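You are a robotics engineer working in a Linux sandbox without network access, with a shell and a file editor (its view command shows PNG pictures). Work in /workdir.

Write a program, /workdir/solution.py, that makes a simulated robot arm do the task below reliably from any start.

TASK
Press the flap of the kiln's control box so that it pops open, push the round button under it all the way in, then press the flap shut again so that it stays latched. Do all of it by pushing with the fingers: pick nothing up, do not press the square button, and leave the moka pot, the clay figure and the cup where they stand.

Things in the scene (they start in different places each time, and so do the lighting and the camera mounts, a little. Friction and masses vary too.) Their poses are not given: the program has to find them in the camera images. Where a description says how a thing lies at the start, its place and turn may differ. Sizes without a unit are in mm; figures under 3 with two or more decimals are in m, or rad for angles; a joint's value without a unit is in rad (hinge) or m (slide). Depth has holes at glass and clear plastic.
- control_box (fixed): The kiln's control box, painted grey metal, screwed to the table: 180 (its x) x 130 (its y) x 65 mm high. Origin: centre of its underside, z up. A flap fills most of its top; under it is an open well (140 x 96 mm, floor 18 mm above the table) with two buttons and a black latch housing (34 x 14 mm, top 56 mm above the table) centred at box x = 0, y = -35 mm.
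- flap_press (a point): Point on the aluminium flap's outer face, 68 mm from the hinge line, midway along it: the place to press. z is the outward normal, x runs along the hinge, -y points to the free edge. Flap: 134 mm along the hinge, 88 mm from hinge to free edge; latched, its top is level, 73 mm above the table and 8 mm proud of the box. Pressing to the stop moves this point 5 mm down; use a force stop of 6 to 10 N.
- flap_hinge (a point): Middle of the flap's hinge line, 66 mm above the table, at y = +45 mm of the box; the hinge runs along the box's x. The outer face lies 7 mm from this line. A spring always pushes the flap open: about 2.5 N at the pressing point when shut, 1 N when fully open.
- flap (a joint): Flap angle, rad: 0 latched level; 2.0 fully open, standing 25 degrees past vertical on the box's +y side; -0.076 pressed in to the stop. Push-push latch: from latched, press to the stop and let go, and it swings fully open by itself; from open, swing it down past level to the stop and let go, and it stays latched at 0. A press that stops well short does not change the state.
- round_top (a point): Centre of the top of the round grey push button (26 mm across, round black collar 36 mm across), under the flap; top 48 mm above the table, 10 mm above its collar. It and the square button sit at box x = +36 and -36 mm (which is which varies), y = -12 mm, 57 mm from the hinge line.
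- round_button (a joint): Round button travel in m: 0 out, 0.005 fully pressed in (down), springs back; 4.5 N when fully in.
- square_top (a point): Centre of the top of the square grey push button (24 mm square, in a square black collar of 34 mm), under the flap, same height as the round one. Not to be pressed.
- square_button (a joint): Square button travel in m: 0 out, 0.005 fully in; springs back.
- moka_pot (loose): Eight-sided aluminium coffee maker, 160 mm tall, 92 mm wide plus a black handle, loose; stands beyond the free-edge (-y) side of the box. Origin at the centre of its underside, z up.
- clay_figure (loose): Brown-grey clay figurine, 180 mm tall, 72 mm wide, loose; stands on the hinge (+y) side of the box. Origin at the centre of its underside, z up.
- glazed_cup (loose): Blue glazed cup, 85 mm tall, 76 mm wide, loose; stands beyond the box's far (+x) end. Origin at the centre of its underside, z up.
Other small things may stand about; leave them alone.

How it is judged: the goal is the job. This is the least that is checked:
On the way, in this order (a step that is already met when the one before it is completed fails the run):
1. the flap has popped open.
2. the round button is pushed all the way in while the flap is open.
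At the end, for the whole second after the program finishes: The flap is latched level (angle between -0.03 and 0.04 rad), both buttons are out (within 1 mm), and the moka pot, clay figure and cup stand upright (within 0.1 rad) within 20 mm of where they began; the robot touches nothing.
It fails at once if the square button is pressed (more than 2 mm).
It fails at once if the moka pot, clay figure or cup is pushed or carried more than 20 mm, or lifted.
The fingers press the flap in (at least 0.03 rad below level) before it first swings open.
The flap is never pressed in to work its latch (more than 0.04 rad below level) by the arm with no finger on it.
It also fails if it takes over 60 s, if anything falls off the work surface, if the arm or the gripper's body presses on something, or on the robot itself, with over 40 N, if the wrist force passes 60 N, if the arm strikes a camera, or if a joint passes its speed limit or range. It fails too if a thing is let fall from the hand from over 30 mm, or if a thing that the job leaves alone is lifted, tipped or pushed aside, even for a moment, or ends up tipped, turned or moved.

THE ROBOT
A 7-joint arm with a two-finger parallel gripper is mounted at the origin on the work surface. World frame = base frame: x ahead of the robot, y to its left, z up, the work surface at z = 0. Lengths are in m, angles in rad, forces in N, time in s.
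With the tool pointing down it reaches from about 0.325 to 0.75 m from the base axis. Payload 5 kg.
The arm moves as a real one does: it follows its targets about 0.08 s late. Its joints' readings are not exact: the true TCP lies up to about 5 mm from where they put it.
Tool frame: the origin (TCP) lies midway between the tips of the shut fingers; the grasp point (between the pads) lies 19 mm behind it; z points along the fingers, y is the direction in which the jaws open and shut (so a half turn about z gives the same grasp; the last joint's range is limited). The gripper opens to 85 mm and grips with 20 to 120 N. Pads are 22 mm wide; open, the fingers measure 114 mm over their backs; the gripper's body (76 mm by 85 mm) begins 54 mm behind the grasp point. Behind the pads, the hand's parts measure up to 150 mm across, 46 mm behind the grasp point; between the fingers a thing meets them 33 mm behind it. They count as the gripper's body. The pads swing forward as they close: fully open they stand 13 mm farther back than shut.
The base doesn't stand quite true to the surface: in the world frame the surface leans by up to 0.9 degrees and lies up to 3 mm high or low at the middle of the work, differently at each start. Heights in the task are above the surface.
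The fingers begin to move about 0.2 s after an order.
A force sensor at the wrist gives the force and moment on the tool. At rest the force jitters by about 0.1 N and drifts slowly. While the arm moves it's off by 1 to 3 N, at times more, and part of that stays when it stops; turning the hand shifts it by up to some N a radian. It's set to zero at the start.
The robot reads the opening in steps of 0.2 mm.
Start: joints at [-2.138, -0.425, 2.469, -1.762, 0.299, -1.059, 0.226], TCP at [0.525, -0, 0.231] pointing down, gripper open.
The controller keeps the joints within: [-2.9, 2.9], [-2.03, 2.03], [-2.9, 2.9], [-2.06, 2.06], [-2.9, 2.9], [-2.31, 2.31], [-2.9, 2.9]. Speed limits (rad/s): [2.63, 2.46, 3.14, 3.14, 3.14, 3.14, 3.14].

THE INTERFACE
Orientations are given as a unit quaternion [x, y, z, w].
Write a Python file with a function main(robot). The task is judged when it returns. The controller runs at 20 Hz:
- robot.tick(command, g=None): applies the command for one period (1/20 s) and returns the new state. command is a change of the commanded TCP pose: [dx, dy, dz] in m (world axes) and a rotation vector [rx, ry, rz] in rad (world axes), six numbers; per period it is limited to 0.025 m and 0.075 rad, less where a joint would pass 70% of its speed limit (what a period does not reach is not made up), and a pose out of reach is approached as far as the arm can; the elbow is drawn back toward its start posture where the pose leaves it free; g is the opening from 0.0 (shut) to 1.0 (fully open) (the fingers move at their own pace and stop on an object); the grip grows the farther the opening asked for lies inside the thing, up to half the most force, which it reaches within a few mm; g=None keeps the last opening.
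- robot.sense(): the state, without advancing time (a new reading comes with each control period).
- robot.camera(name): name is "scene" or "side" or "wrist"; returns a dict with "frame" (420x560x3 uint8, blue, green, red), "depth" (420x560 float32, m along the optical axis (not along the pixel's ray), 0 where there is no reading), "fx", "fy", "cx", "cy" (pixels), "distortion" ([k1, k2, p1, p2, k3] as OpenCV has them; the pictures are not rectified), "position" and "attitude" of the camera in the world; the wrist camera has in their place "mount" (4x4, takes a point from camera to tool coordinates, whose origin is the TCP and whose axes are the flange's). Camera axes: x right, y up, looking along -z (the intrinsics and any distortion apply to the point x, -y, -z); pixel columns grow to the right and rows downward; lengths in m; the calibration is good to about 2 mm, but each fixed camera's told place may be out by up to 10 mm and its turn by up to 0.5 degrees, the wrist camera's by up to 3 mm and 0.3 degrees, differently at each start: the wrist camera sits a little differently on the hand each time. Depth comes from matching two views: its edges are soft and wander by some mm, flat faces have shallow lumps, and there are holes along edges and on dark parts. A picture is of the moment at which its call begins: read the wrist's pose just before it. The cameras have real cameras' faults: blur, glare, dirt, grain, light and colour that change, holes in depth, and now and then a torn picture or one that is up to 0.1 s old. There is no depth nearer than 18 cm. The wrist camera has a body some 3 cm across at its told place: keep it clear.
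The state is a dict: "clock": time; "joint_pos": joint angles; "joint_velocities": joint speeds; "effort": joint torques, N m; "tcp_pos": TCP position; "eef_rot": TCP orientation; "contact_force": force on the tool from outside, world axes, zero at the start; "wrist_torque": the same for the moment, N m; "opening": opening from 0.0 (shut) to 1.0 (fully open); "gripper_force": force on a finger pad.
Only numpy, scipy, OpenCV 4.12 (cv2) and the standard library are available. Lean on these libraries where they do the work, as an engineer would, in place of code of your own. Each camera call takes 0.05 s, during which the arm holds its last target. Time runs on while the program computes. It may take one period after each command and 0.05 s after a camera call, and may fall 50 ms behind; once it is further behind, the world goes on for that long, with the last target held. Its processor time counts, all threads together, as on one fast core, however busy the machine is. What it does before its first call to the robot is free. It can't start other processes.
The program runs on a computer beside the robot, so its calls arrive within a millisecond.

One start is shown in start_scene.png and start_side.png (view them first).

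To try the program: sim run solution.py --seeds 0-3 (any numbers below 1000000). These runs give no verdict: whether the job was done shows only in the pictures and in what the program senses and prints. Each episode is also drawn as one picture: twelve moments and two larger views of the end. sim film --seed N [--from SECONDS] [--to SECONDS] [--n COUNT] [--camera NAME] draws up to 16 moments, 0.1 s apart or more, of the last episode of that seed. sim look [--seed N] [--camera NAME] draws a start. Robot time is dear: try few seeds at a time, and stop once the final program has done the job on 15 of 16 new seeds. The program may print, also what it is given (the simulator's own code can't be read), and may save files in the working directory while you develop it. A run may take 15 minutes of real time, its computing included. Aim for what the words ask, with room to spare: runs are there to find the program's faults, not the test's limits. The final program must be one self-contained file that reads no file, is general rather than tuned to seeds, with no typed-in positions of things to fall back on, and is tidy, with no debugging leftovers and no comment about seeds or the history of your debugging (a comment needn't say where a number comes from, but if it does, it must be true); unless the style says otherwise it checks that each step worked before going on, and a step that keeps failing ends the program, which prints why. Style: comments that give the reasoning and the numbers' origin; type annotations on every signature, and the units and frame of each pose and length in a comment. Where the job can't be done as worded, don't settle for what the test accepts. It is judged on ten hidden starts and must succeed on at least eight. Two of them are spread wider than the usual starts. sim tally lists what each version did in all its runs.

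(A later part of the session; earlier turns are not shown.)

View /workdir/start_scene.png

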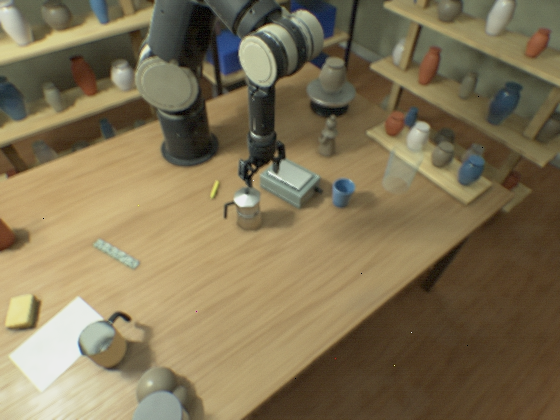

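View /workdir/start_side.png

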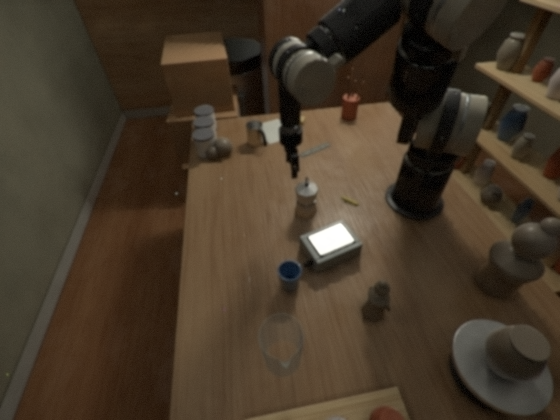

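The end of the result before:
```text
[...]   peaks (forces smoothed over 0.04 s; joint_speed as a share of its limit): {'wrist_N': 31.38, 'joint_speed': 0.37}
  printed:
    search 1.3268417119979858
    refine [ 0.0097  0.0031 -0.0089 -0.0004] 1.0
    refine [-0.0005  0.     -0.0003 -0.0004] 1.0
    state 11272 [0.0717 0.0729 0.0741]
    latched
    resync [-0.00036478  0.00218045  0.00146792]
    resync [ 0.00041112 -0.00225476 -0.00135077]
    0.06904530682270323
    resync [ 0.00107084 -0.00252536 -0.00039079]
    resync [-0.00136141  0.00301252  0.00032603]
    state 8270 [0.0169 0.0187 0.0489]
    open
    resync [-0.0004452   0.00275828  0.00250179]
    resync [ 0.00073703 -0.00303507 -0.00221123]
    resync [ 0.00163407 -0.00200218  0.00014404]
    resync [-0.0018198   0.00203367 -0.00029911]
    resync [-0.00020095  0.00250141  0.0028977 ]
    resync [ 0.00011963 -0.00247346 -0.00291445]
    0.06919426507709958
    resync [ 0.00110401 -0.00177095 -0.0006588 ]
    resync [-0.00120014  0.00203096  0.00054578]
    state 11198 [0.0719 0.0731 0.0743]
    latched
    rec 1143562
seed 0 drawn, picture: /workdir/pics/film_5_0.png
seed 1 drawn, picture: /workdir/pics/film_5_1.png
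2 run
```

```bash
cd /workdir; cat > tr.py <<'E'
import pickle,sys,numpy as np
from scipy.spatial.transform import Rotation as R
np.set_printoptions(precision=1,suppress=True,linewidth=200,floatmode='fixed')
o=pickle.load(open('data/r_%s.pkl'%sys.argv[1],'rb')); p,q=o['box']; Rm=R.from_quat(q).as_matrix()
a,b=float(sys.argv[2]),float(sys.argv[3])
for c,s in o['log']:
    if a<=s['clock']<=b:
        x=(s['tcp_pos']-p)@Rm*1e3
        print('%.2f'%s['clock'],c[:3]@Rm*1e3,x[:2],'%.2f'%x[2],s['contact_force']@Rm, '%.3f'%s['opening'])
E
python3 tr.py 1127443 5.5 11; echo; python3 tr.py 1127443 18.5 24.5
python3 -c "
import pickle,cv2,numpy as np
rows=[]
for k in (1127443,1143562):
    o=pickle.load(open('data/r_%d.pkl'%k,'rb'));c=o['cams']
    D=lambda c,a:cv2.applyColorMap(np.clip((c['depth']-a)/0.12*255,0,255).astype('u1'),cv2.COLORMAP_TURBO)
    rows.append(np.hstack([c[6][2]['frame'],c[7][2]['frame'],D(c[7][2],0.2)]))
cv2.imwrite('a.png',np.vstack(rows))"
```

View /workdir/a.png

```text
5.51 [ 0.0 -3.3 -9.7] [-0.4 -7.7] 130.97 [ 1.6 -3.0  0.2] 0.000
5.56 [ 0.0 -3.0 -8.8] [ -0.6 -11.4] 120.64 [ 2.0 -2.2  0.5] 0.000
5.61 [ 0.0 -2.6 -7.8] [ -0.8 -14.9] 111.13 [ 1.9 -2.0 -0.1] 0.000
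5.66 [ 0.0 -2.2 -6.6] [ -1.0 -18.0] 102.63 [ 2.2 -2.1 -0.2] 0.000
5.71 [ 0.0 -1.8 -5.2] [ -1.2 -20.8] 95.30 [ 2.4 -3.0  0.1] 0.000
5.76 [ 0.0 -1.3 -3.8] [ -1.4 -22.9] 89.36 [ 1.9 -2.8 -0.6] 0.000
5.81 [ 0.0 -0.8 -2.3] [ -1.4 -24.4] 85.04 [ 2.0 -2.2 -0.6] 0.000
5.86 [ 0.0 -0.3 -0.8] [ -1.2 -25.2] 82.40 [ 2.0 -2.6 -0.6] 0.000
5.91 [0.0 0.0 0.0] [ -1.1 -25.1] 81.39 [ 1.9 -2.5 -0.5] 0.000
5.96 [0.0 0.0 0.0] [ -0.7 -24.4] 81.66 [ 1.9 -2.0 -0.3] 0.000
6.01 [0.0 0.0 0.0] [ -0.1 -23.8] 82.64 [ 1.8 -1.9  0.1] 0.000
6.06 [0.0 0.0 0.0] [  0.5 -23.0] 83.71 [ 2.0 -2.2  0.1] 0.000
6.11 [0.0 0.0 0.0] [  0.9 -22.1] 84.54 [ 1.9 -2.2  0.3] 0.000
6.16 [0.0 0.0 0.0] [  1.0 -21.3] 84.91 [ 1.8 -2.0  0.2] 0.000
6.21 [0.0 0.0 0.0] [  0.9 -20.9] 84.86 [ 1.8 -2.2  0.1] 0.000
6.26 [0.0 0.0 0.0] [  0.6 -20.9] 84.52 [ 1.7 -2.3 -0.1] 0.000
6.31 [-0.1 -0.3 -0.2] [  0.5 -21.3] 84.12 [ 1.6 -2.3 -0.2] 0.000
6.36 [-0.2 -0.7 -0.5] [  0.3 -21.9] 83.68 [ 1.9 -2.2 -0.0] 0.000
6.41 [-0.2 -0.7 -0.5] [  0.1 -22.7] 83.15 [ 1.9 -2.1 -0.0] 0.000
6.46 [-0.1 -0.3 -0.2] [ -0.2 -23.8] 82.47 [ 1.8 -2.3 -0.2] 0.000
6.51 [0.0 0.0 0.0] [ -0.5 -24.8] 81.81 [ 1.3 -2.7 -0.2] 0.000
6.56 [0.0 0.0 0.0] [ -0.7 -25.4] 81.31 [ 1.6 -2.8 -0.2] 0.000
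6.61 [0.0 0.0 0.0] [ -0.8 -25.7] 81.05 [ 1.8 -2.1 -0.2] 0.000
6.66 [0.0 0.0 0.0] [ -0.8 -25.8] 80.93 [ 1.8 -2.1  0.0] 0.000
6.71 [0.0 0.0 0.0] [ -0.8 -25.6] 80.92 [ 1.7 -2.1 -0.1] 0.000
6.76 [0.0 0.0 0.0] [ -0.8 -25.4] 81.01 [ 1.7 -2.1  0.1] 0.000
6.81 [0.0 0.0 0.0] [ -0.7 -25.2] 81.17 [ 1.9 -2.3 -0.1] 0.000
6.86 [0.0 0.0 0.0] [ -0.7 -25.1] 81.34 [ 1.6 -2.2  0.0] 0.000
6.91 [0.1 0.3 0.2] [ -0.6 -25.0] 81.51 [ 1.5 -2.0 -0.0] 0.000
6.96 [0.2 0.7 0.6] [ -0.5 -24.9] 81.68 [ 1.6 -2.2 -0.0] 0.000
7.01 [0.2 0.7 0.6] [ -0.4 -24.6] 81.97 [ 1.8 -2.5  0.0] 0.000
7.06 [0.1 0.3 0.2] [ -0.2 -24.0] 82.45 [ 1.7 -2.3  0.0] 0.000
7.11 [0.0 0.0 0.0] [  0.0 -23.4] 83.01 [ 1.5 -2.0  0.1] 0.000
7.16 [0.0 0.0 0.0] [  0.2 -22.9] 83.46 [ 1.9 -1.8  0.5] 0.000
7.21 [0.0 0.0 0.0] [  0.3 -22.6] 83.68 [ 1.7 -2.1  0.1] 0.000
7.26 [0.0 0.0 0.0] [  0.3 -22.5] 83.70 [ 1.8 -2.1  0.0] 0.000
7.31 [0.0 0.0 0.0] [  0.2 -22.6] 83.54 [ 2.1 -2.1 -0.1] 0.000
7.36 [0.0 0.0 0.0] [  0.2 -22.8] 83.37 [ 2.0 -2.3 -0.1] 0.000
7.41 [0.0 0.0 0.0] [  0.1 -23.0] 83.21 [ 1.7 -2.3  0.1] 0.000
7.46 [0.0 0.0 0.0] [  0.0 -23.1] 83.06 [ 1.8 -2.2  0.0] 0.000
7.51 [ 0.0  0.0 -0.3] [ -0.0 -23.2] 82.94 [ 1.8 -2.1 -0.2] 0.000
7.56 [ 0.0  0.0 -0.3] [  0.0 -23.2] 82.80 [ 2.1 -2.2 -0.0] 0.000
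7.61 [ 0.0  0.0 -0.3] [  0.1 -23.1] 82.58 [ 2.0 -2.1 -0.1] 0.000
7.66 [ 0.0  0.0 -0.3] [  0.1 -23.1] 82.33 [ 1.9 -2.0 -0.0] 0.000
7.71 [ 0.0  0.0 -0.3] [  0.1 -23.0] 82.07 [ 1.8 -2.1 -0.1] 0.000
7.76 [ 0.0  0.0 -0.3] [  0.1 -23.0] 81.83 [ 1.9 -1.9 -0.1] 0.000
7.81 [ 0.0  0.0 -0.3] [  0.1 -23.0] 81.60 [ 2.1 -2.1 -0.2] 0.000
7.86 [ 0.0  0.0 -0.3] [  0.2 -23.0] 81.37 [ 2.0 -2.2  0.0] 0.000
7.91 [ 0.0  0.0 -0.3] [  0.2 -22.9] 81.15 [ 1.9 -2.1 -0.0] 0.000
7.96 [ 0.0  0.0 -0.3] [  0.2 -22.9] 80.89 [ 1.8 -2.2  0.1] 0.000
8.01 [ 0.0  0.0 -0.3] [  0.2 -22.9] 80.60 [ 1.8 -2.3  0.1] 0.000
8.06 [ 0.0  0.0 -0.3] [  0.2 -22.9] 80.24 [ 2.0 -2.1 -0.1] 0.000
8.11 [ 0.0  0.0 -0.3] [  0.2 -22.9] 79.87 [ 2.1 -2.1  0.1] 0.000
8.16 [ 0.0  0.0 -0.3] [  0.1 -23.0] 79.48 [ 1.8 -2.2  0.1] 0.000
8.21 [ 0.0  0.0 -0.3] [  0.1 -23.0] 79.11 [ 1.7 -2.1  0.3] 0.000
8.26 [ 0.0  0.0 -0.3] [  0.1 -23.1] 78.75 [ 2.2 -2.2  0.2] 0.000
8.31 [ 0.0  0.0 -0.3] [  0.1 -23.1] 78.42 [ 1.7 -2.4  0.3] 0.000
8.36 [ 0.0  0.0 -0.3] [  0.1 -23.1] 78.12 [ 1.8 -2.6  0.2] 0.000
8.41 [ 0.0  0.0 -0.3] [  0.1 -23.1] 77.83 [ 1.7 -2.4  0.3] 0.000
8.46 [ 0.0  0.0 -0.3] [  0.1 -23.1] 77.55 [ 1.8 -2.1  0.2] 0.000
8.51 [ 0.0  0.0 -0.3] [  0.1 -23.1] 77.27 [ 1.8 -2.0 -0.0] 0.000
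8.56 [ 0.0  0.0 -0.3] [  0.1 -23.0] 76.98 [ 2.0 -2.1  0.2] 0.000
8.61 [ 0.0  0.0 -0.3] [  0.1 -23.0] 76.70 [ 1.8 -2.4 -0.1] 0.000
8.66 [ 0.0  0.0 -0.3] [  0.1 -23.0] 76.39 [ 1.8 -2.5 -0.2] 0.000
8.71 [ 0.0  0.0 -0.3] [  0.1 -23.0] 76.08 [ 1.9 -2.4  0.2] 0.000
8.76 [ 0.0  0.0 -0.3] [  0.1 -23.0] 75.77 [ 2.1 -2.0  0.1] 0.000
8.81 [ 0.0  0.0 -0.3] [  0.1 -23.1] 75.47 [ 1.9 -2.3  0.0] 0.000
8.86 [ 0.0  0.0 -0.3] [  0.1 -23.1] 75.15 [ 1.8 -2.3 -0.2] 0.000
8.91 [ 0.0  0.0 -0.3] [  0.1 -23.0] 74.85 [ 1.8 -2.4  0.2] 0.000
8.96 [ 0.0  0.0 -0.3] [  0.1 -23.1] 74.55 [ 2.0 -2.4  0.2] 0.000
9.01 [ 0.0  0.0 -0.3] [  0.1 -23.1] 74.25 [ 1.8 -2.3  0.2] 0.000
9.06 [ 0.0  0.0 -0.3] [  0.1 -23.1] 73.96 [ 1.6 -2.3  0.0] 0.000
9.11 [ 0.0  0.0 -0.3] [  0.1 -23.1] 73.67 [ 1.3 -2.7  2.3] 0.000
9.16 [ 0.0  0.0 -0.3] [  0.1 -23.1] 73.41 [ 1.4 -2.6  2.5] 0.000
9.21 [ 0.0  0.0 -0.3] [  0.1 -23.1] 73.11 [ 1.1 -3.2  2.5] 0.000
9.26 [ 0.0  0.0 -0.3] [  0.1 -23.2] 72.82 [ 1.2 -3.2  2.7] 0.000
9.31 [ 0.0  0.0 -0.3] [  0.1 -23.2] 72.51 [ 1.4 -3.7  2.7] 0.000
9.36 [ 0.0  0.0 -0.3] [  0.1 -23.2] 72.20 [ 1.4 -3.4  2.6] 0.000
9.41 [ 0.0  0.0 -0.3] [  0.1 -23.2] 71.89 [ 1.2 -3.8  3.0] 0.000
9.46 [ 0.0  0.0 -0.3] [  0.1 -23.2] 71.59 [ 1.3 -4.2  3.2] 0.000
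9.51 [ 0.0  0.0 -0.3] [  0.1 -23.2] 71.28 [ 1.3 -4.4  3.0] 0.000
9.56 [ 0.0  0.0 -0.3] [  0.1 -23.3] 70.97 [ 1.5 -4.6  3.2] 0.000
9.61 [ 0.0  0.0 -0.3] [  0.1 -23.3] 70.67 [ 1.6 -5.2  3.4] 0.000
9.66 [ 0.0  0.0 -0.3] [  0.1 -23.3] 70.37 [ 1.5 -5.8  3.3] 0.000
9.71 [ 0.0  0.0 -0.3] [  0.1 -23.3] 70.07 [ 1.4 -5.8  3.1] 0.000
9.76 [ 0.0  0.0 -0.3] [  0.1 -23.3] 69.77 [ 1.4 -6.3  3.3] 0.000
9.81 [ 0.0  0.0 -0.3] [  0.1 -23.3] 69.47 [ 1.3 -6.5  3.4] 0.000
9.86 [ 0.0  0.0 -0.3] [  0.1 -23.3] 69.20 [ 0.2 -6.9 10.8] 0.000
9.91 [0.0 0.0 0.0] [  0.1 -23.4] 69.01 [-0.9 -5.0 21.3] 0.000
9.96 [0.0 0.0 0.0] [  0.1 -23.4] 68.96 [-1.2 -3.7 25.4] 0.000
10.01 [0.0 0.0 0.0] [  0.1 -23.4] 68.92 [-1.5 -3.0 27.5] 0.000
10.06 [0.0 0.0 0.0] [  0.1 -23.4] 68.90 [-1.4 -2.7 29.2] 0.000
10.11 [0.0 0.0 0.4] [  0.1 -23.4] 68.89 [-1.9 -2.9 29.6] 0.000
10.16 [-0.0 -0.0  1.0] [  0.1 -23.4] 68.99 [-2.8 -2.4 23.6] 0.000
10.21 [0.0 0.0 1.7] [  0.1 -23.4] 69.28 [-1.2 -2.2  7.4] 0.000
10.26 [-0.0 -0.0  2.2] [ -0.1 -23.4] 69.99 [ 3.4 -1.2  1.6] -0.000
10.31 [-0.0 -0.0  2.6] [ -0.5 -23.7] 71.38 [ 3.3 -1.4  1.2] -0.000
10.36 [0.0 0.0 2.9] [ -1.0 -24.1] 73.65 [ 2.5 -1.6  0.9] -0.000
10.41 [-0.0 -0.0  2.9] [ -1.1 -24.4] 76.72 [ 1.0 -1.0  0.9] 0.000
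10.46 [0.0 0.0 2.9] [ -0.8 -24.2] 80.30 [ 1.4 -1.7  0.2] 0.000
10.51 [-0.0 -0.0  2.6] [ -0.3 -23.8] 83.99 [ 1.3 -2.1  0.9] 0.000
10.56 [-0.0 -0.0  2.2] [  0.2 -23.1] 87.46 [ 1.3 -1.6  1.0] 0.000
10.61 [0.0 0.0 1.7] [  0.5 -22.5] 90.40 [ 1.4 -1.8  0.9] 0.000
10.66 [-0.0 -0.0  1.0] [  0.7 -22.1] 92.62 [ 1.9 -1.3  1.3] 0.000
10.71 [0.0 0.0 0.4] [  0.8 -21.8] 94.00 [ 1.5 -0.7  1.4] 0.000
10.76 [-0.0 -0.3  0.6] [  0.8 -21.8] 94.52 [ 1.9 -0.5  1.3] 0.000
10.81 [ 0.0 -0.8  1.7] [  0.6 -22.1] 94.55 [ 2.8 -0.7  1.1] -0.000
10.86 [ 0.0 -1.4  2.8] [ -0.1 -22.9] 94.80 [ 2.6 -0.6  0.6] -0.000
10.91 [-0.0 -1.8  3.8] [ -0.9 -24.4] 95.93 [ 2.9 -0.5  0.0] -0.000
10.96 [-0.0 -2.3  4.7] [ -1.5 -26.6] 98.44 [ 2.4 -0.6 -0.5] -0.000

18.51 [-0.0 -3.8 -0.0] [ 0.2 96.3] 127.69 [1.4 1.2 3.5] 0.000
18.56 [ 0.0 -3.9  0.0] [ 0.4 92.7] 128.04 [0.8 1.1 4.1] -0.000
18.61 [ 0.0 -3.9 -0.0] [ 0.5 88.9] 128.32 [1.4 1.1 2.9] -0.000
18.66 [-0.0 -3.8 -0.0] [ 0.6 84.8] 128.46 [2.2 0.4 2.2] -0.000
18.71 [ 0.0 -3.6  0.0] [ 0.5 80.8] 128.49 [2.1 0.3 2.7] -0.000
18.76 [-0.0 -3.3 -0.0] [ 0.5 76.9] 128.42 [ 2.1 -0.2  2.6] -0.000
18.81 [-0.0 -3.0  0.0] [ 0.4 73.3] 128.31 [2.3 0.3 2.2] -0.000
18.86 [ 0.0 -2.5  0.0] [ 0.4 70.1] 128.18 [ 2.1 -0.1  1.6] -0.000
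18.91 [-0.0 -2.0  0.0] [ 0.3 67.4] 128.05 [ 2.5 -0.9  1.5] -0.000
18.96 [ 0.0 -1.5 -0.0] [ 0.3 65.1] 127.97 [ 2.2 -0.9  1.5] -0.000
19.01 [-0.0 -0.9  0.0] [ 0.3 63.4] 127.91 [ 1.9 -1.4  0.9] -0.000
19.06 [-0.0 -0.3 -0.0] [ 0.2 62.4] 127.89 [ 2.1 -1.5  1.3] -0.000
19.11 [ 0.0 -0.1  0.0] [ 0.2 62.0] 127.89 [ 2.3 -1.5  1.2] -0.000
19.16 [ 0.0 -0.3  0.1] [ 0.2 62.0] 127.89 [ 2.1 -1.1  1.1] -0.000
19.21 [-0.0 -0.5  0.1] [ 0.2 62.0] 127.88 [ 2.2 -1.0  1.1] -0.000
19.26 [ 0.0 -0.6  0.2] [ 0.1 61.8] 127.85 [ 2.6 -1.0  0.4] -0.000
19.31 [-0.0 -0.8  0.2] [ 0.0 61.6] 127.85 [ 2.7 -1.1 -0.1] -0.000
19.36 [ 0.0 -1.0  0.2] [-0.2 61.2] 127.92 [ 2.5 -1.0 -1.3] -0.000
19.41 [-0.0 -1.2  0.3] [-0.2 60.4] 128.09 [ 2.5 -0.7 -1.2] -0.000
19.46 [ 0.0 -1.3  0.3] [-0.3 59.4] 128.38 [ 2.0 -0.5 -1.3] -0.000
19.51 [-0.0 -1.5  0.3] [-0.3 58.0] 128.72 [ 2.2 -0.7 -1.4] 0.000
19.56 [ 0.0 -1.7  0.2] [-0.3 56.5] 129.09 [ 2.3 -0.5 -1.4] 0.000
19.61 [-0.0 -1.9  0.2] [-0.3 54.7] 129.46 [ 2.0 -0.0 -1.8] 0.000
19.66 [ 0.0 -2.0  0.2] [-0.2 52.8] 129.78 [ 1.3  0.1 -1.3] 0.000
19.71 [ 0.0 -2.2  0.1] [-0.2 50.7] 130.05 [ 1.4 -0.4 -1.2] 0.000
19.76 [ 0.0 -2.3  0.0] [-0.1 48.5] 130.25 [ 1.5 -0.3 -1.4] 0.000
19.81 [-0.0 -2.5 -0.0] [ 0.0 46.1] 130.36 [ 1.8 -0.2 -1.5] 0.000
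19.86 [-0.0 -2.6 -0.1] [ 0.1 43.6] 130.37 [ 1.5 -0.3 -1.4] 0.000
19.91 [ 0.0 -2.7 -0.3] [ 0.2 40.9] 130.30 [ 1.5 -0.2 -1.2] 0.000
19.96 [ 0.0 -2.8 -0.4] [ 0.3 38.0] 130.15 [ 1.5  0.0 -0.7] 0.000
20.01 [-0.0 -2.9 -0.5] [ 0.4 35.0] 129.88 [ 1.5  0.2 -1.4] 0.000
20.06 [ 0.0 -2.9 -0.7] [ 0.5 32.0] 129.42 [ 2.1  0.1 -1.3] 0.000
20.11 [-0.0 -3.0 -0.8] [ 0.5 29.2] 128.75 [ 2.7 -0.3 -0.8] 0.000
20.16 [ 0.0 -3.0 -1.0] [ 0.5 26.3] 127.93 [ 2.4 -0.2 -0.7] 0.000
20.21 [-0.0 -3.0 -1.2] [ 0.5 23.4] 127.06 [ 1.6  0.3 -0.5] 0.000
20.26 [ 0.0 -3.0 -1.3] [ 0.5 20.3] 126.09 [ 1.9  0.4 -0.3] 0.000
20.31 [-0.0 -3.0 -1.5] [ 0.6 17.3] 124.95 [ 1.7  0.7 -0.5] 0.000
20.36 [ 0.0 -2.9 -1.6] [ 0.6 14.4] 123.56 [ 1.6  0.3 -0.4] 0.000
20.41 [-0.0 -2.8 -1.8] [ 0.6 11.5] 121.91 [ 2.0  0.9 -0.1] 0.000
20.46 [ 0.0 -2.8 -1.9] [0.5 8.6] 120.06 [ 2.2  0.6 -0.0] -0.000
20.51 [ 0.0 -2.6 -2.0] [0.5 5.8] 118.03 [2.4 0.5 0.0] -0.000
20.56 [-0.0 -2.5 -2.1] [0.4 3.1] 115.87 [2.7 0.7 0.2] -0.000
20.61 [ 0.0 -2.4 -2.2] [0.3 0.5] 113.64 [3.0 0.8 0.2] -0.000
20.66 [-0.0 -2.2 -2.3] [ 0.2 -1.9] 111.34 [2.7 0.5 0.1] -0.000
20.71 [-0.0 -2.1 -2.3] [ 0.1 -4.2] 109.02 [2.4 0.8 0.1] -0.000
20.76 [ 0.0 -1.9 -2.3] [ 0.1 -6.4] 106.70 [1.9 0.5 0.3] -0.000
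20.81 [ 0.0 -1.8 -2.3] [ 0.1 -8.3] 104.38 [1.5 0.3 0.9] -0.000
20.86 [-0.0 -1.6 -2.3] [  0.1 -10.2] 102.08 [2.1 0.2 1.1] -0.000
20.91 [ 0.0 -1.5 -2.2] [  0.1 -11.8] 99.79 [1.8 0.3 0.5] -0.000
20.96 [ 0.0 -1.3 -2.2] [  0.0 -13.3] 97.54 [2.1 0.3 1.3] -0.000
21.01 [-0.0 -1.2 -2.1] [  0.0 -14.7] 95.35 [1.4 0.5 1.1] -0.000
21.06 [ 0.0 -1.0 -2.0] [  0.0 -15.9] 93.24 [ 1.8 -0.1  1.3] -0.000
21.11 [ 0.0 -0.9 -1.8] [  0.0 -17.0] 91.23 [2.3 0.3 1.7] -0.000
21.16 [-0.0 -0.8 -1.7] [  0.0 -17.9] 89.35 [2.0 0.1 1.4] -0.000
21.21 [ 0.0 -0.7 -1.5] [  0.0 -18.7] 87.61 [ 1.9 -0.1  1.7] -0.000
21.26 [ 0.0 -0.5 -1.3] [  0.0 -19.4] 86.05 [2.2 0.0 1.6] -0.000
21.31 [-0.0 -0.4 -1.2] [  0.0 -19.9] 84.66 [1.4 0.0 1.1] -0.000
21.36 [ 0.0 -0.4 -1.0] [  0.0 -20.4] 83.46 [1.7 0.0 1.9] -0.000
21.41 [-0.0 -0.3 -0.8] [  0.0 -20.8] 82.45 [1.5 0.4 1.8] -0.000
21.46 [-0.0 -0.2 -0.5] [  0.0 -21.0] 81.66 [1.5 0.1 1.2] -0.000
21.51 [ 0.0 -0.1 -0.3] [  0.0 -21.2] 81.07 [ 1.4 -0.0  1.2] -0.000
21.56 [-0.0 -0.0 -0.1] [  0.0 -21.4] 80.70 [ 1.5 -0.2  1.4] 0.000
21.61 [ 0.0  0.0 -0.3] [  0.1 -21.4] 80.54 [ 1.3 -0.4  1.2] 0.000
21.66 [ 0.0  0.0 -0.3] [  0.1 -21.4] 80.46 [ 0.8 -1.5  1.6] 0.000
21.71 [ 0.0  0.0 -0.3] [  0.1 -21.4] 80.34 [ 0.4 -2.4  1.7] 0.000
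21.76 [ 0.0  0.0 -0.3] [  0.1 -21.4] 80.15 [ 0.2 -2.8  2.2] 0.000
21.81 [ 0.0  0.0 -0.3] [  0.1 -21.4] 79.87 [ 0.4 -3.3  2.1] 0.000
21.86 [ 0.0  0.0 -0.3] [  0.2 -21.4] 79.51 [ 0.7 -3.8  2.3] 0.000
21.91 [ 0.0  0.0 -0.3] [  0.2 -21.5] 79.12 [ 0.8 -3.9  2.5] 0.000
21.96 [ 0.0  0.0 -0.3] [  0.2 -21.5] 78.71 [ 1.1 -3.6  2.3] 0.000
22.01 [ 0.0  0.0 -0.3] [  0.2 -21.6] 78.33 [ 1.0 -3.9  2.4] 0.000
22.06 [ 0.0  0.0 -0.3] [  0.2 -21.6] 77.96 [ 1.1 -4.1  2.5] 0.000
22.11 [ 0.0  0.0 -0.3] [  0.2 -21.6] 77.65 [ 1.4 -4.2  2.3] 0.000
22.16 [ 0.0  0.0 -0.3] [  0.2 -21.5] 77.33 [ 1.4 -4.2  2.2] 0.000
22.21 [ 0.0  0.0 -0.3] [  0.2 -21.5] 77.06 [ 1.8 -4.3  2.1] 0.000
22.26 [ 0.0  0.0 -0.3] [  0.2 -21.5] 76.79 [ 1.6 -4.3  2.2] 0.000
22.31 [ 0.0  0.0 -0.3] [  0.2 -21.4] 76.52 [ 1.6 -4.3  2.2] 0.000
22.36 [ 0.0  0.0 -0.3] [  0.2 -21.4] 76.23 [ 1.5 -4.0  2.4] 0.000
22.41 [ 0.0  0.0 -0.3] [  0.2 -21.4] 75.94 [ 1.8 -4.2  2.3] 0.000
22.46 [ 0.0  0.0 -0.3] [  0.2 -21.4] 75.63 [ 1.7 -4.1  2.3] 0.000
22.51 [ 0.0  0.0 -0.3] [  0.2 -21.4] 75.33 [ 1.8 -4.2  2.5] 0.000
22.56 [ 0.0  0.0 -0.3] [  0.2 -21.4] 75.01 [ 2.0 -4.6  2.3] -0.000
22.61 [ 0.0  0.0 -0.3] [  0.2 -21.4] 74.70 [ 1.6 -4.5  2.4] -0.000
22.66 [ 0.0  0.0 -0.3] [  0.2 -21.4] 74.39 [ 1.9 -4.5  2.3] -0.000
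22.71 [ 0.0  0.0 -0.3] [  0.2 -21.4] 74.09 [ 2.3 -4.4  2.4] -0.000
22.76 [ 0.0  0.0 -0.3] [  0.2 -21.4] 73.78 [ 1.7 -4.8  2.9] -0.000
22.81 [ 0.0  0.0 -0.3] [  0.2 -21.4] 73.50 [ 1.8 -5.0  2.8] -0.000
22.86 [ 0.0  0.0 -0.3] [  0.2 -21.5] 73.20 [ 2.2 -4.9  2.8] -0.000
22.91 [ 0.0  0.0 -0.3] [  0.2 -21.5] 72.91 [ 1.7 -5.1  3.4] -0.000
22.96 [ 0.0  0.0 -0.3] [  0.1 -21.5] 72.62 [ 1.5 -5.5  3.2] -0.000
23.01 [ 0.0  0.0 -0.3] [  0.1 -21.5] 72.32 [ 1.7 -5.9  3.5] -0.000
23.06 [ 0.0  0.0 -0.3] [  0.1 -21.5] 72.02 [ 1.8 -6.1  3.5] -0.000
23.11 [ 0.0  0.0 -0.3] [  0.1 -21.5] 71.71 [ 1.8 -5.9  3.4] -0.000
23.16 [ 0.0  0.0 -0.3] [  0.1 -21.5] 71.39 [ 1.6 -5.8  3.4] -0.000
23.21 [ 0.0  0.0 -0.3] [  0.1 -21.4] 71.09 [ 1.8 -5.8  3.2] -0.000
23.26 [ 0.0  0.0 -0.3] [  0.1 -21.4] 70.78 [ 1.8 -5.9  3.4] -0.000
23.31 [ 0.0  0.0 -0.3] [  0.1 -21.4] 70.48 [ 1.7 -5.7  3.2] -0.000
23.36 [ 0.0  0.0 -0.3] [  0.1 -21.4] 70.18 [ 1.9 -5.9  3.3] -0.000
23.41 [ 0.0  0.0 -0.3] [  0.1 -21.4] 69.88 [ 1.7 -6.0  3.3] -0.000
23.46 [ 0.0  0.0 -0.3] [  0.1 -21.4] 69.58 [ 1.8 -6.3  4.6] -0.000
23.51 [ 0.0  0.0 -0.3] [  0.2 -21.5] 69.34 [ 0.7 -5.6 13.6] -0.000
23.56 [0.0 0.0 0.0] [  0.2 -21.5] 69.17 [-0.2 -4.0 23.4] 0.000
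23.61 [0.0 0.0 0.0] [  0.2 -21.5] 69.12 [-0.5 -3.9 27.0] 0.000
23.66 [0.0 0.0 0.0] [  0.2 -21.5] 69.11 [-0.5 -4.2 26.9] 0.000
23.71 [0.0 0.0 0.0] [  0.2 -21.5] 69.11 [-0.4 -4.5 26.9] 0.000
23.76 [-0.0 -0.0  0.3] [  0.2 -21.5] 69.12 [-0.1 -4.7 26.9] 0.000
23.81 [0.0 0.0 1.0] [  0.2 -21.5] 69.13 [-0.4 -5.0 25.9] 0.000
23.86 [-0.0 -0.0  1.6] [  0.1 -21.5] 69.33 [ 1.2 -3.7 13.4] 0.000
23.91 [0.0 0.0 2.2] [ -0.1 -21.6] 70.01 [ 4.3 -1.8  1.8] -0.000
23.96 [ 0.0 -0.0  2.6] [ -0.7 -21.7] 71.34 [ 4.0 -0.9  1.3] -0.000
24.01 [-0.0  0.0  2.8] [ -1.2 -22.1] 73.53 [ 1.2 -2.3 -0.2] 0.000
24.06 [-0.0 -0.0  2.9] [ -1.3 -22.4] 76.50 [ 1.4 -2.3 -0.8] 0.000
24.11 [-0.0  0.0  2.8] [ -0.9 -22.3] 80.03 [ 1.9 -1.6  0.1] 0.000
24.16 [ 0.0 -0.0  2.6] [ -0.3 -21.8] 83.70 [ 1.8 -2.1  0.5] 0.000
24.21 [0.0 0.0 2.2] [  0.2 -21.2] 87.14 [ 1.9 -2.1  0.2] 0.000
24.26 [-0.0 -0.0  1.6] [  0.6 -20.7] 90.09 [ 2.3 -2.1  0.2] 0.000
24.31 [0.0 0.0 1.0] [  0.8 -20.3] 92.31 [ 1.9 -2.4  0.3] 0.000
24.36 [-0.0 -0.0  0.3] [  0.8 -20.2] 93.70 [ 1.7 -2.1  0.4] 0.000
24.41 [-0.0  0.3  0.9] [  0.8 -20.2] 94.22 [ 1.8 -2.0  0.4] 0.000
24.46 [0.0 0.9 2.6] [  0.4 -20.5] 94.36 [ 1.7 -2.5 -0.2] 0.000
```

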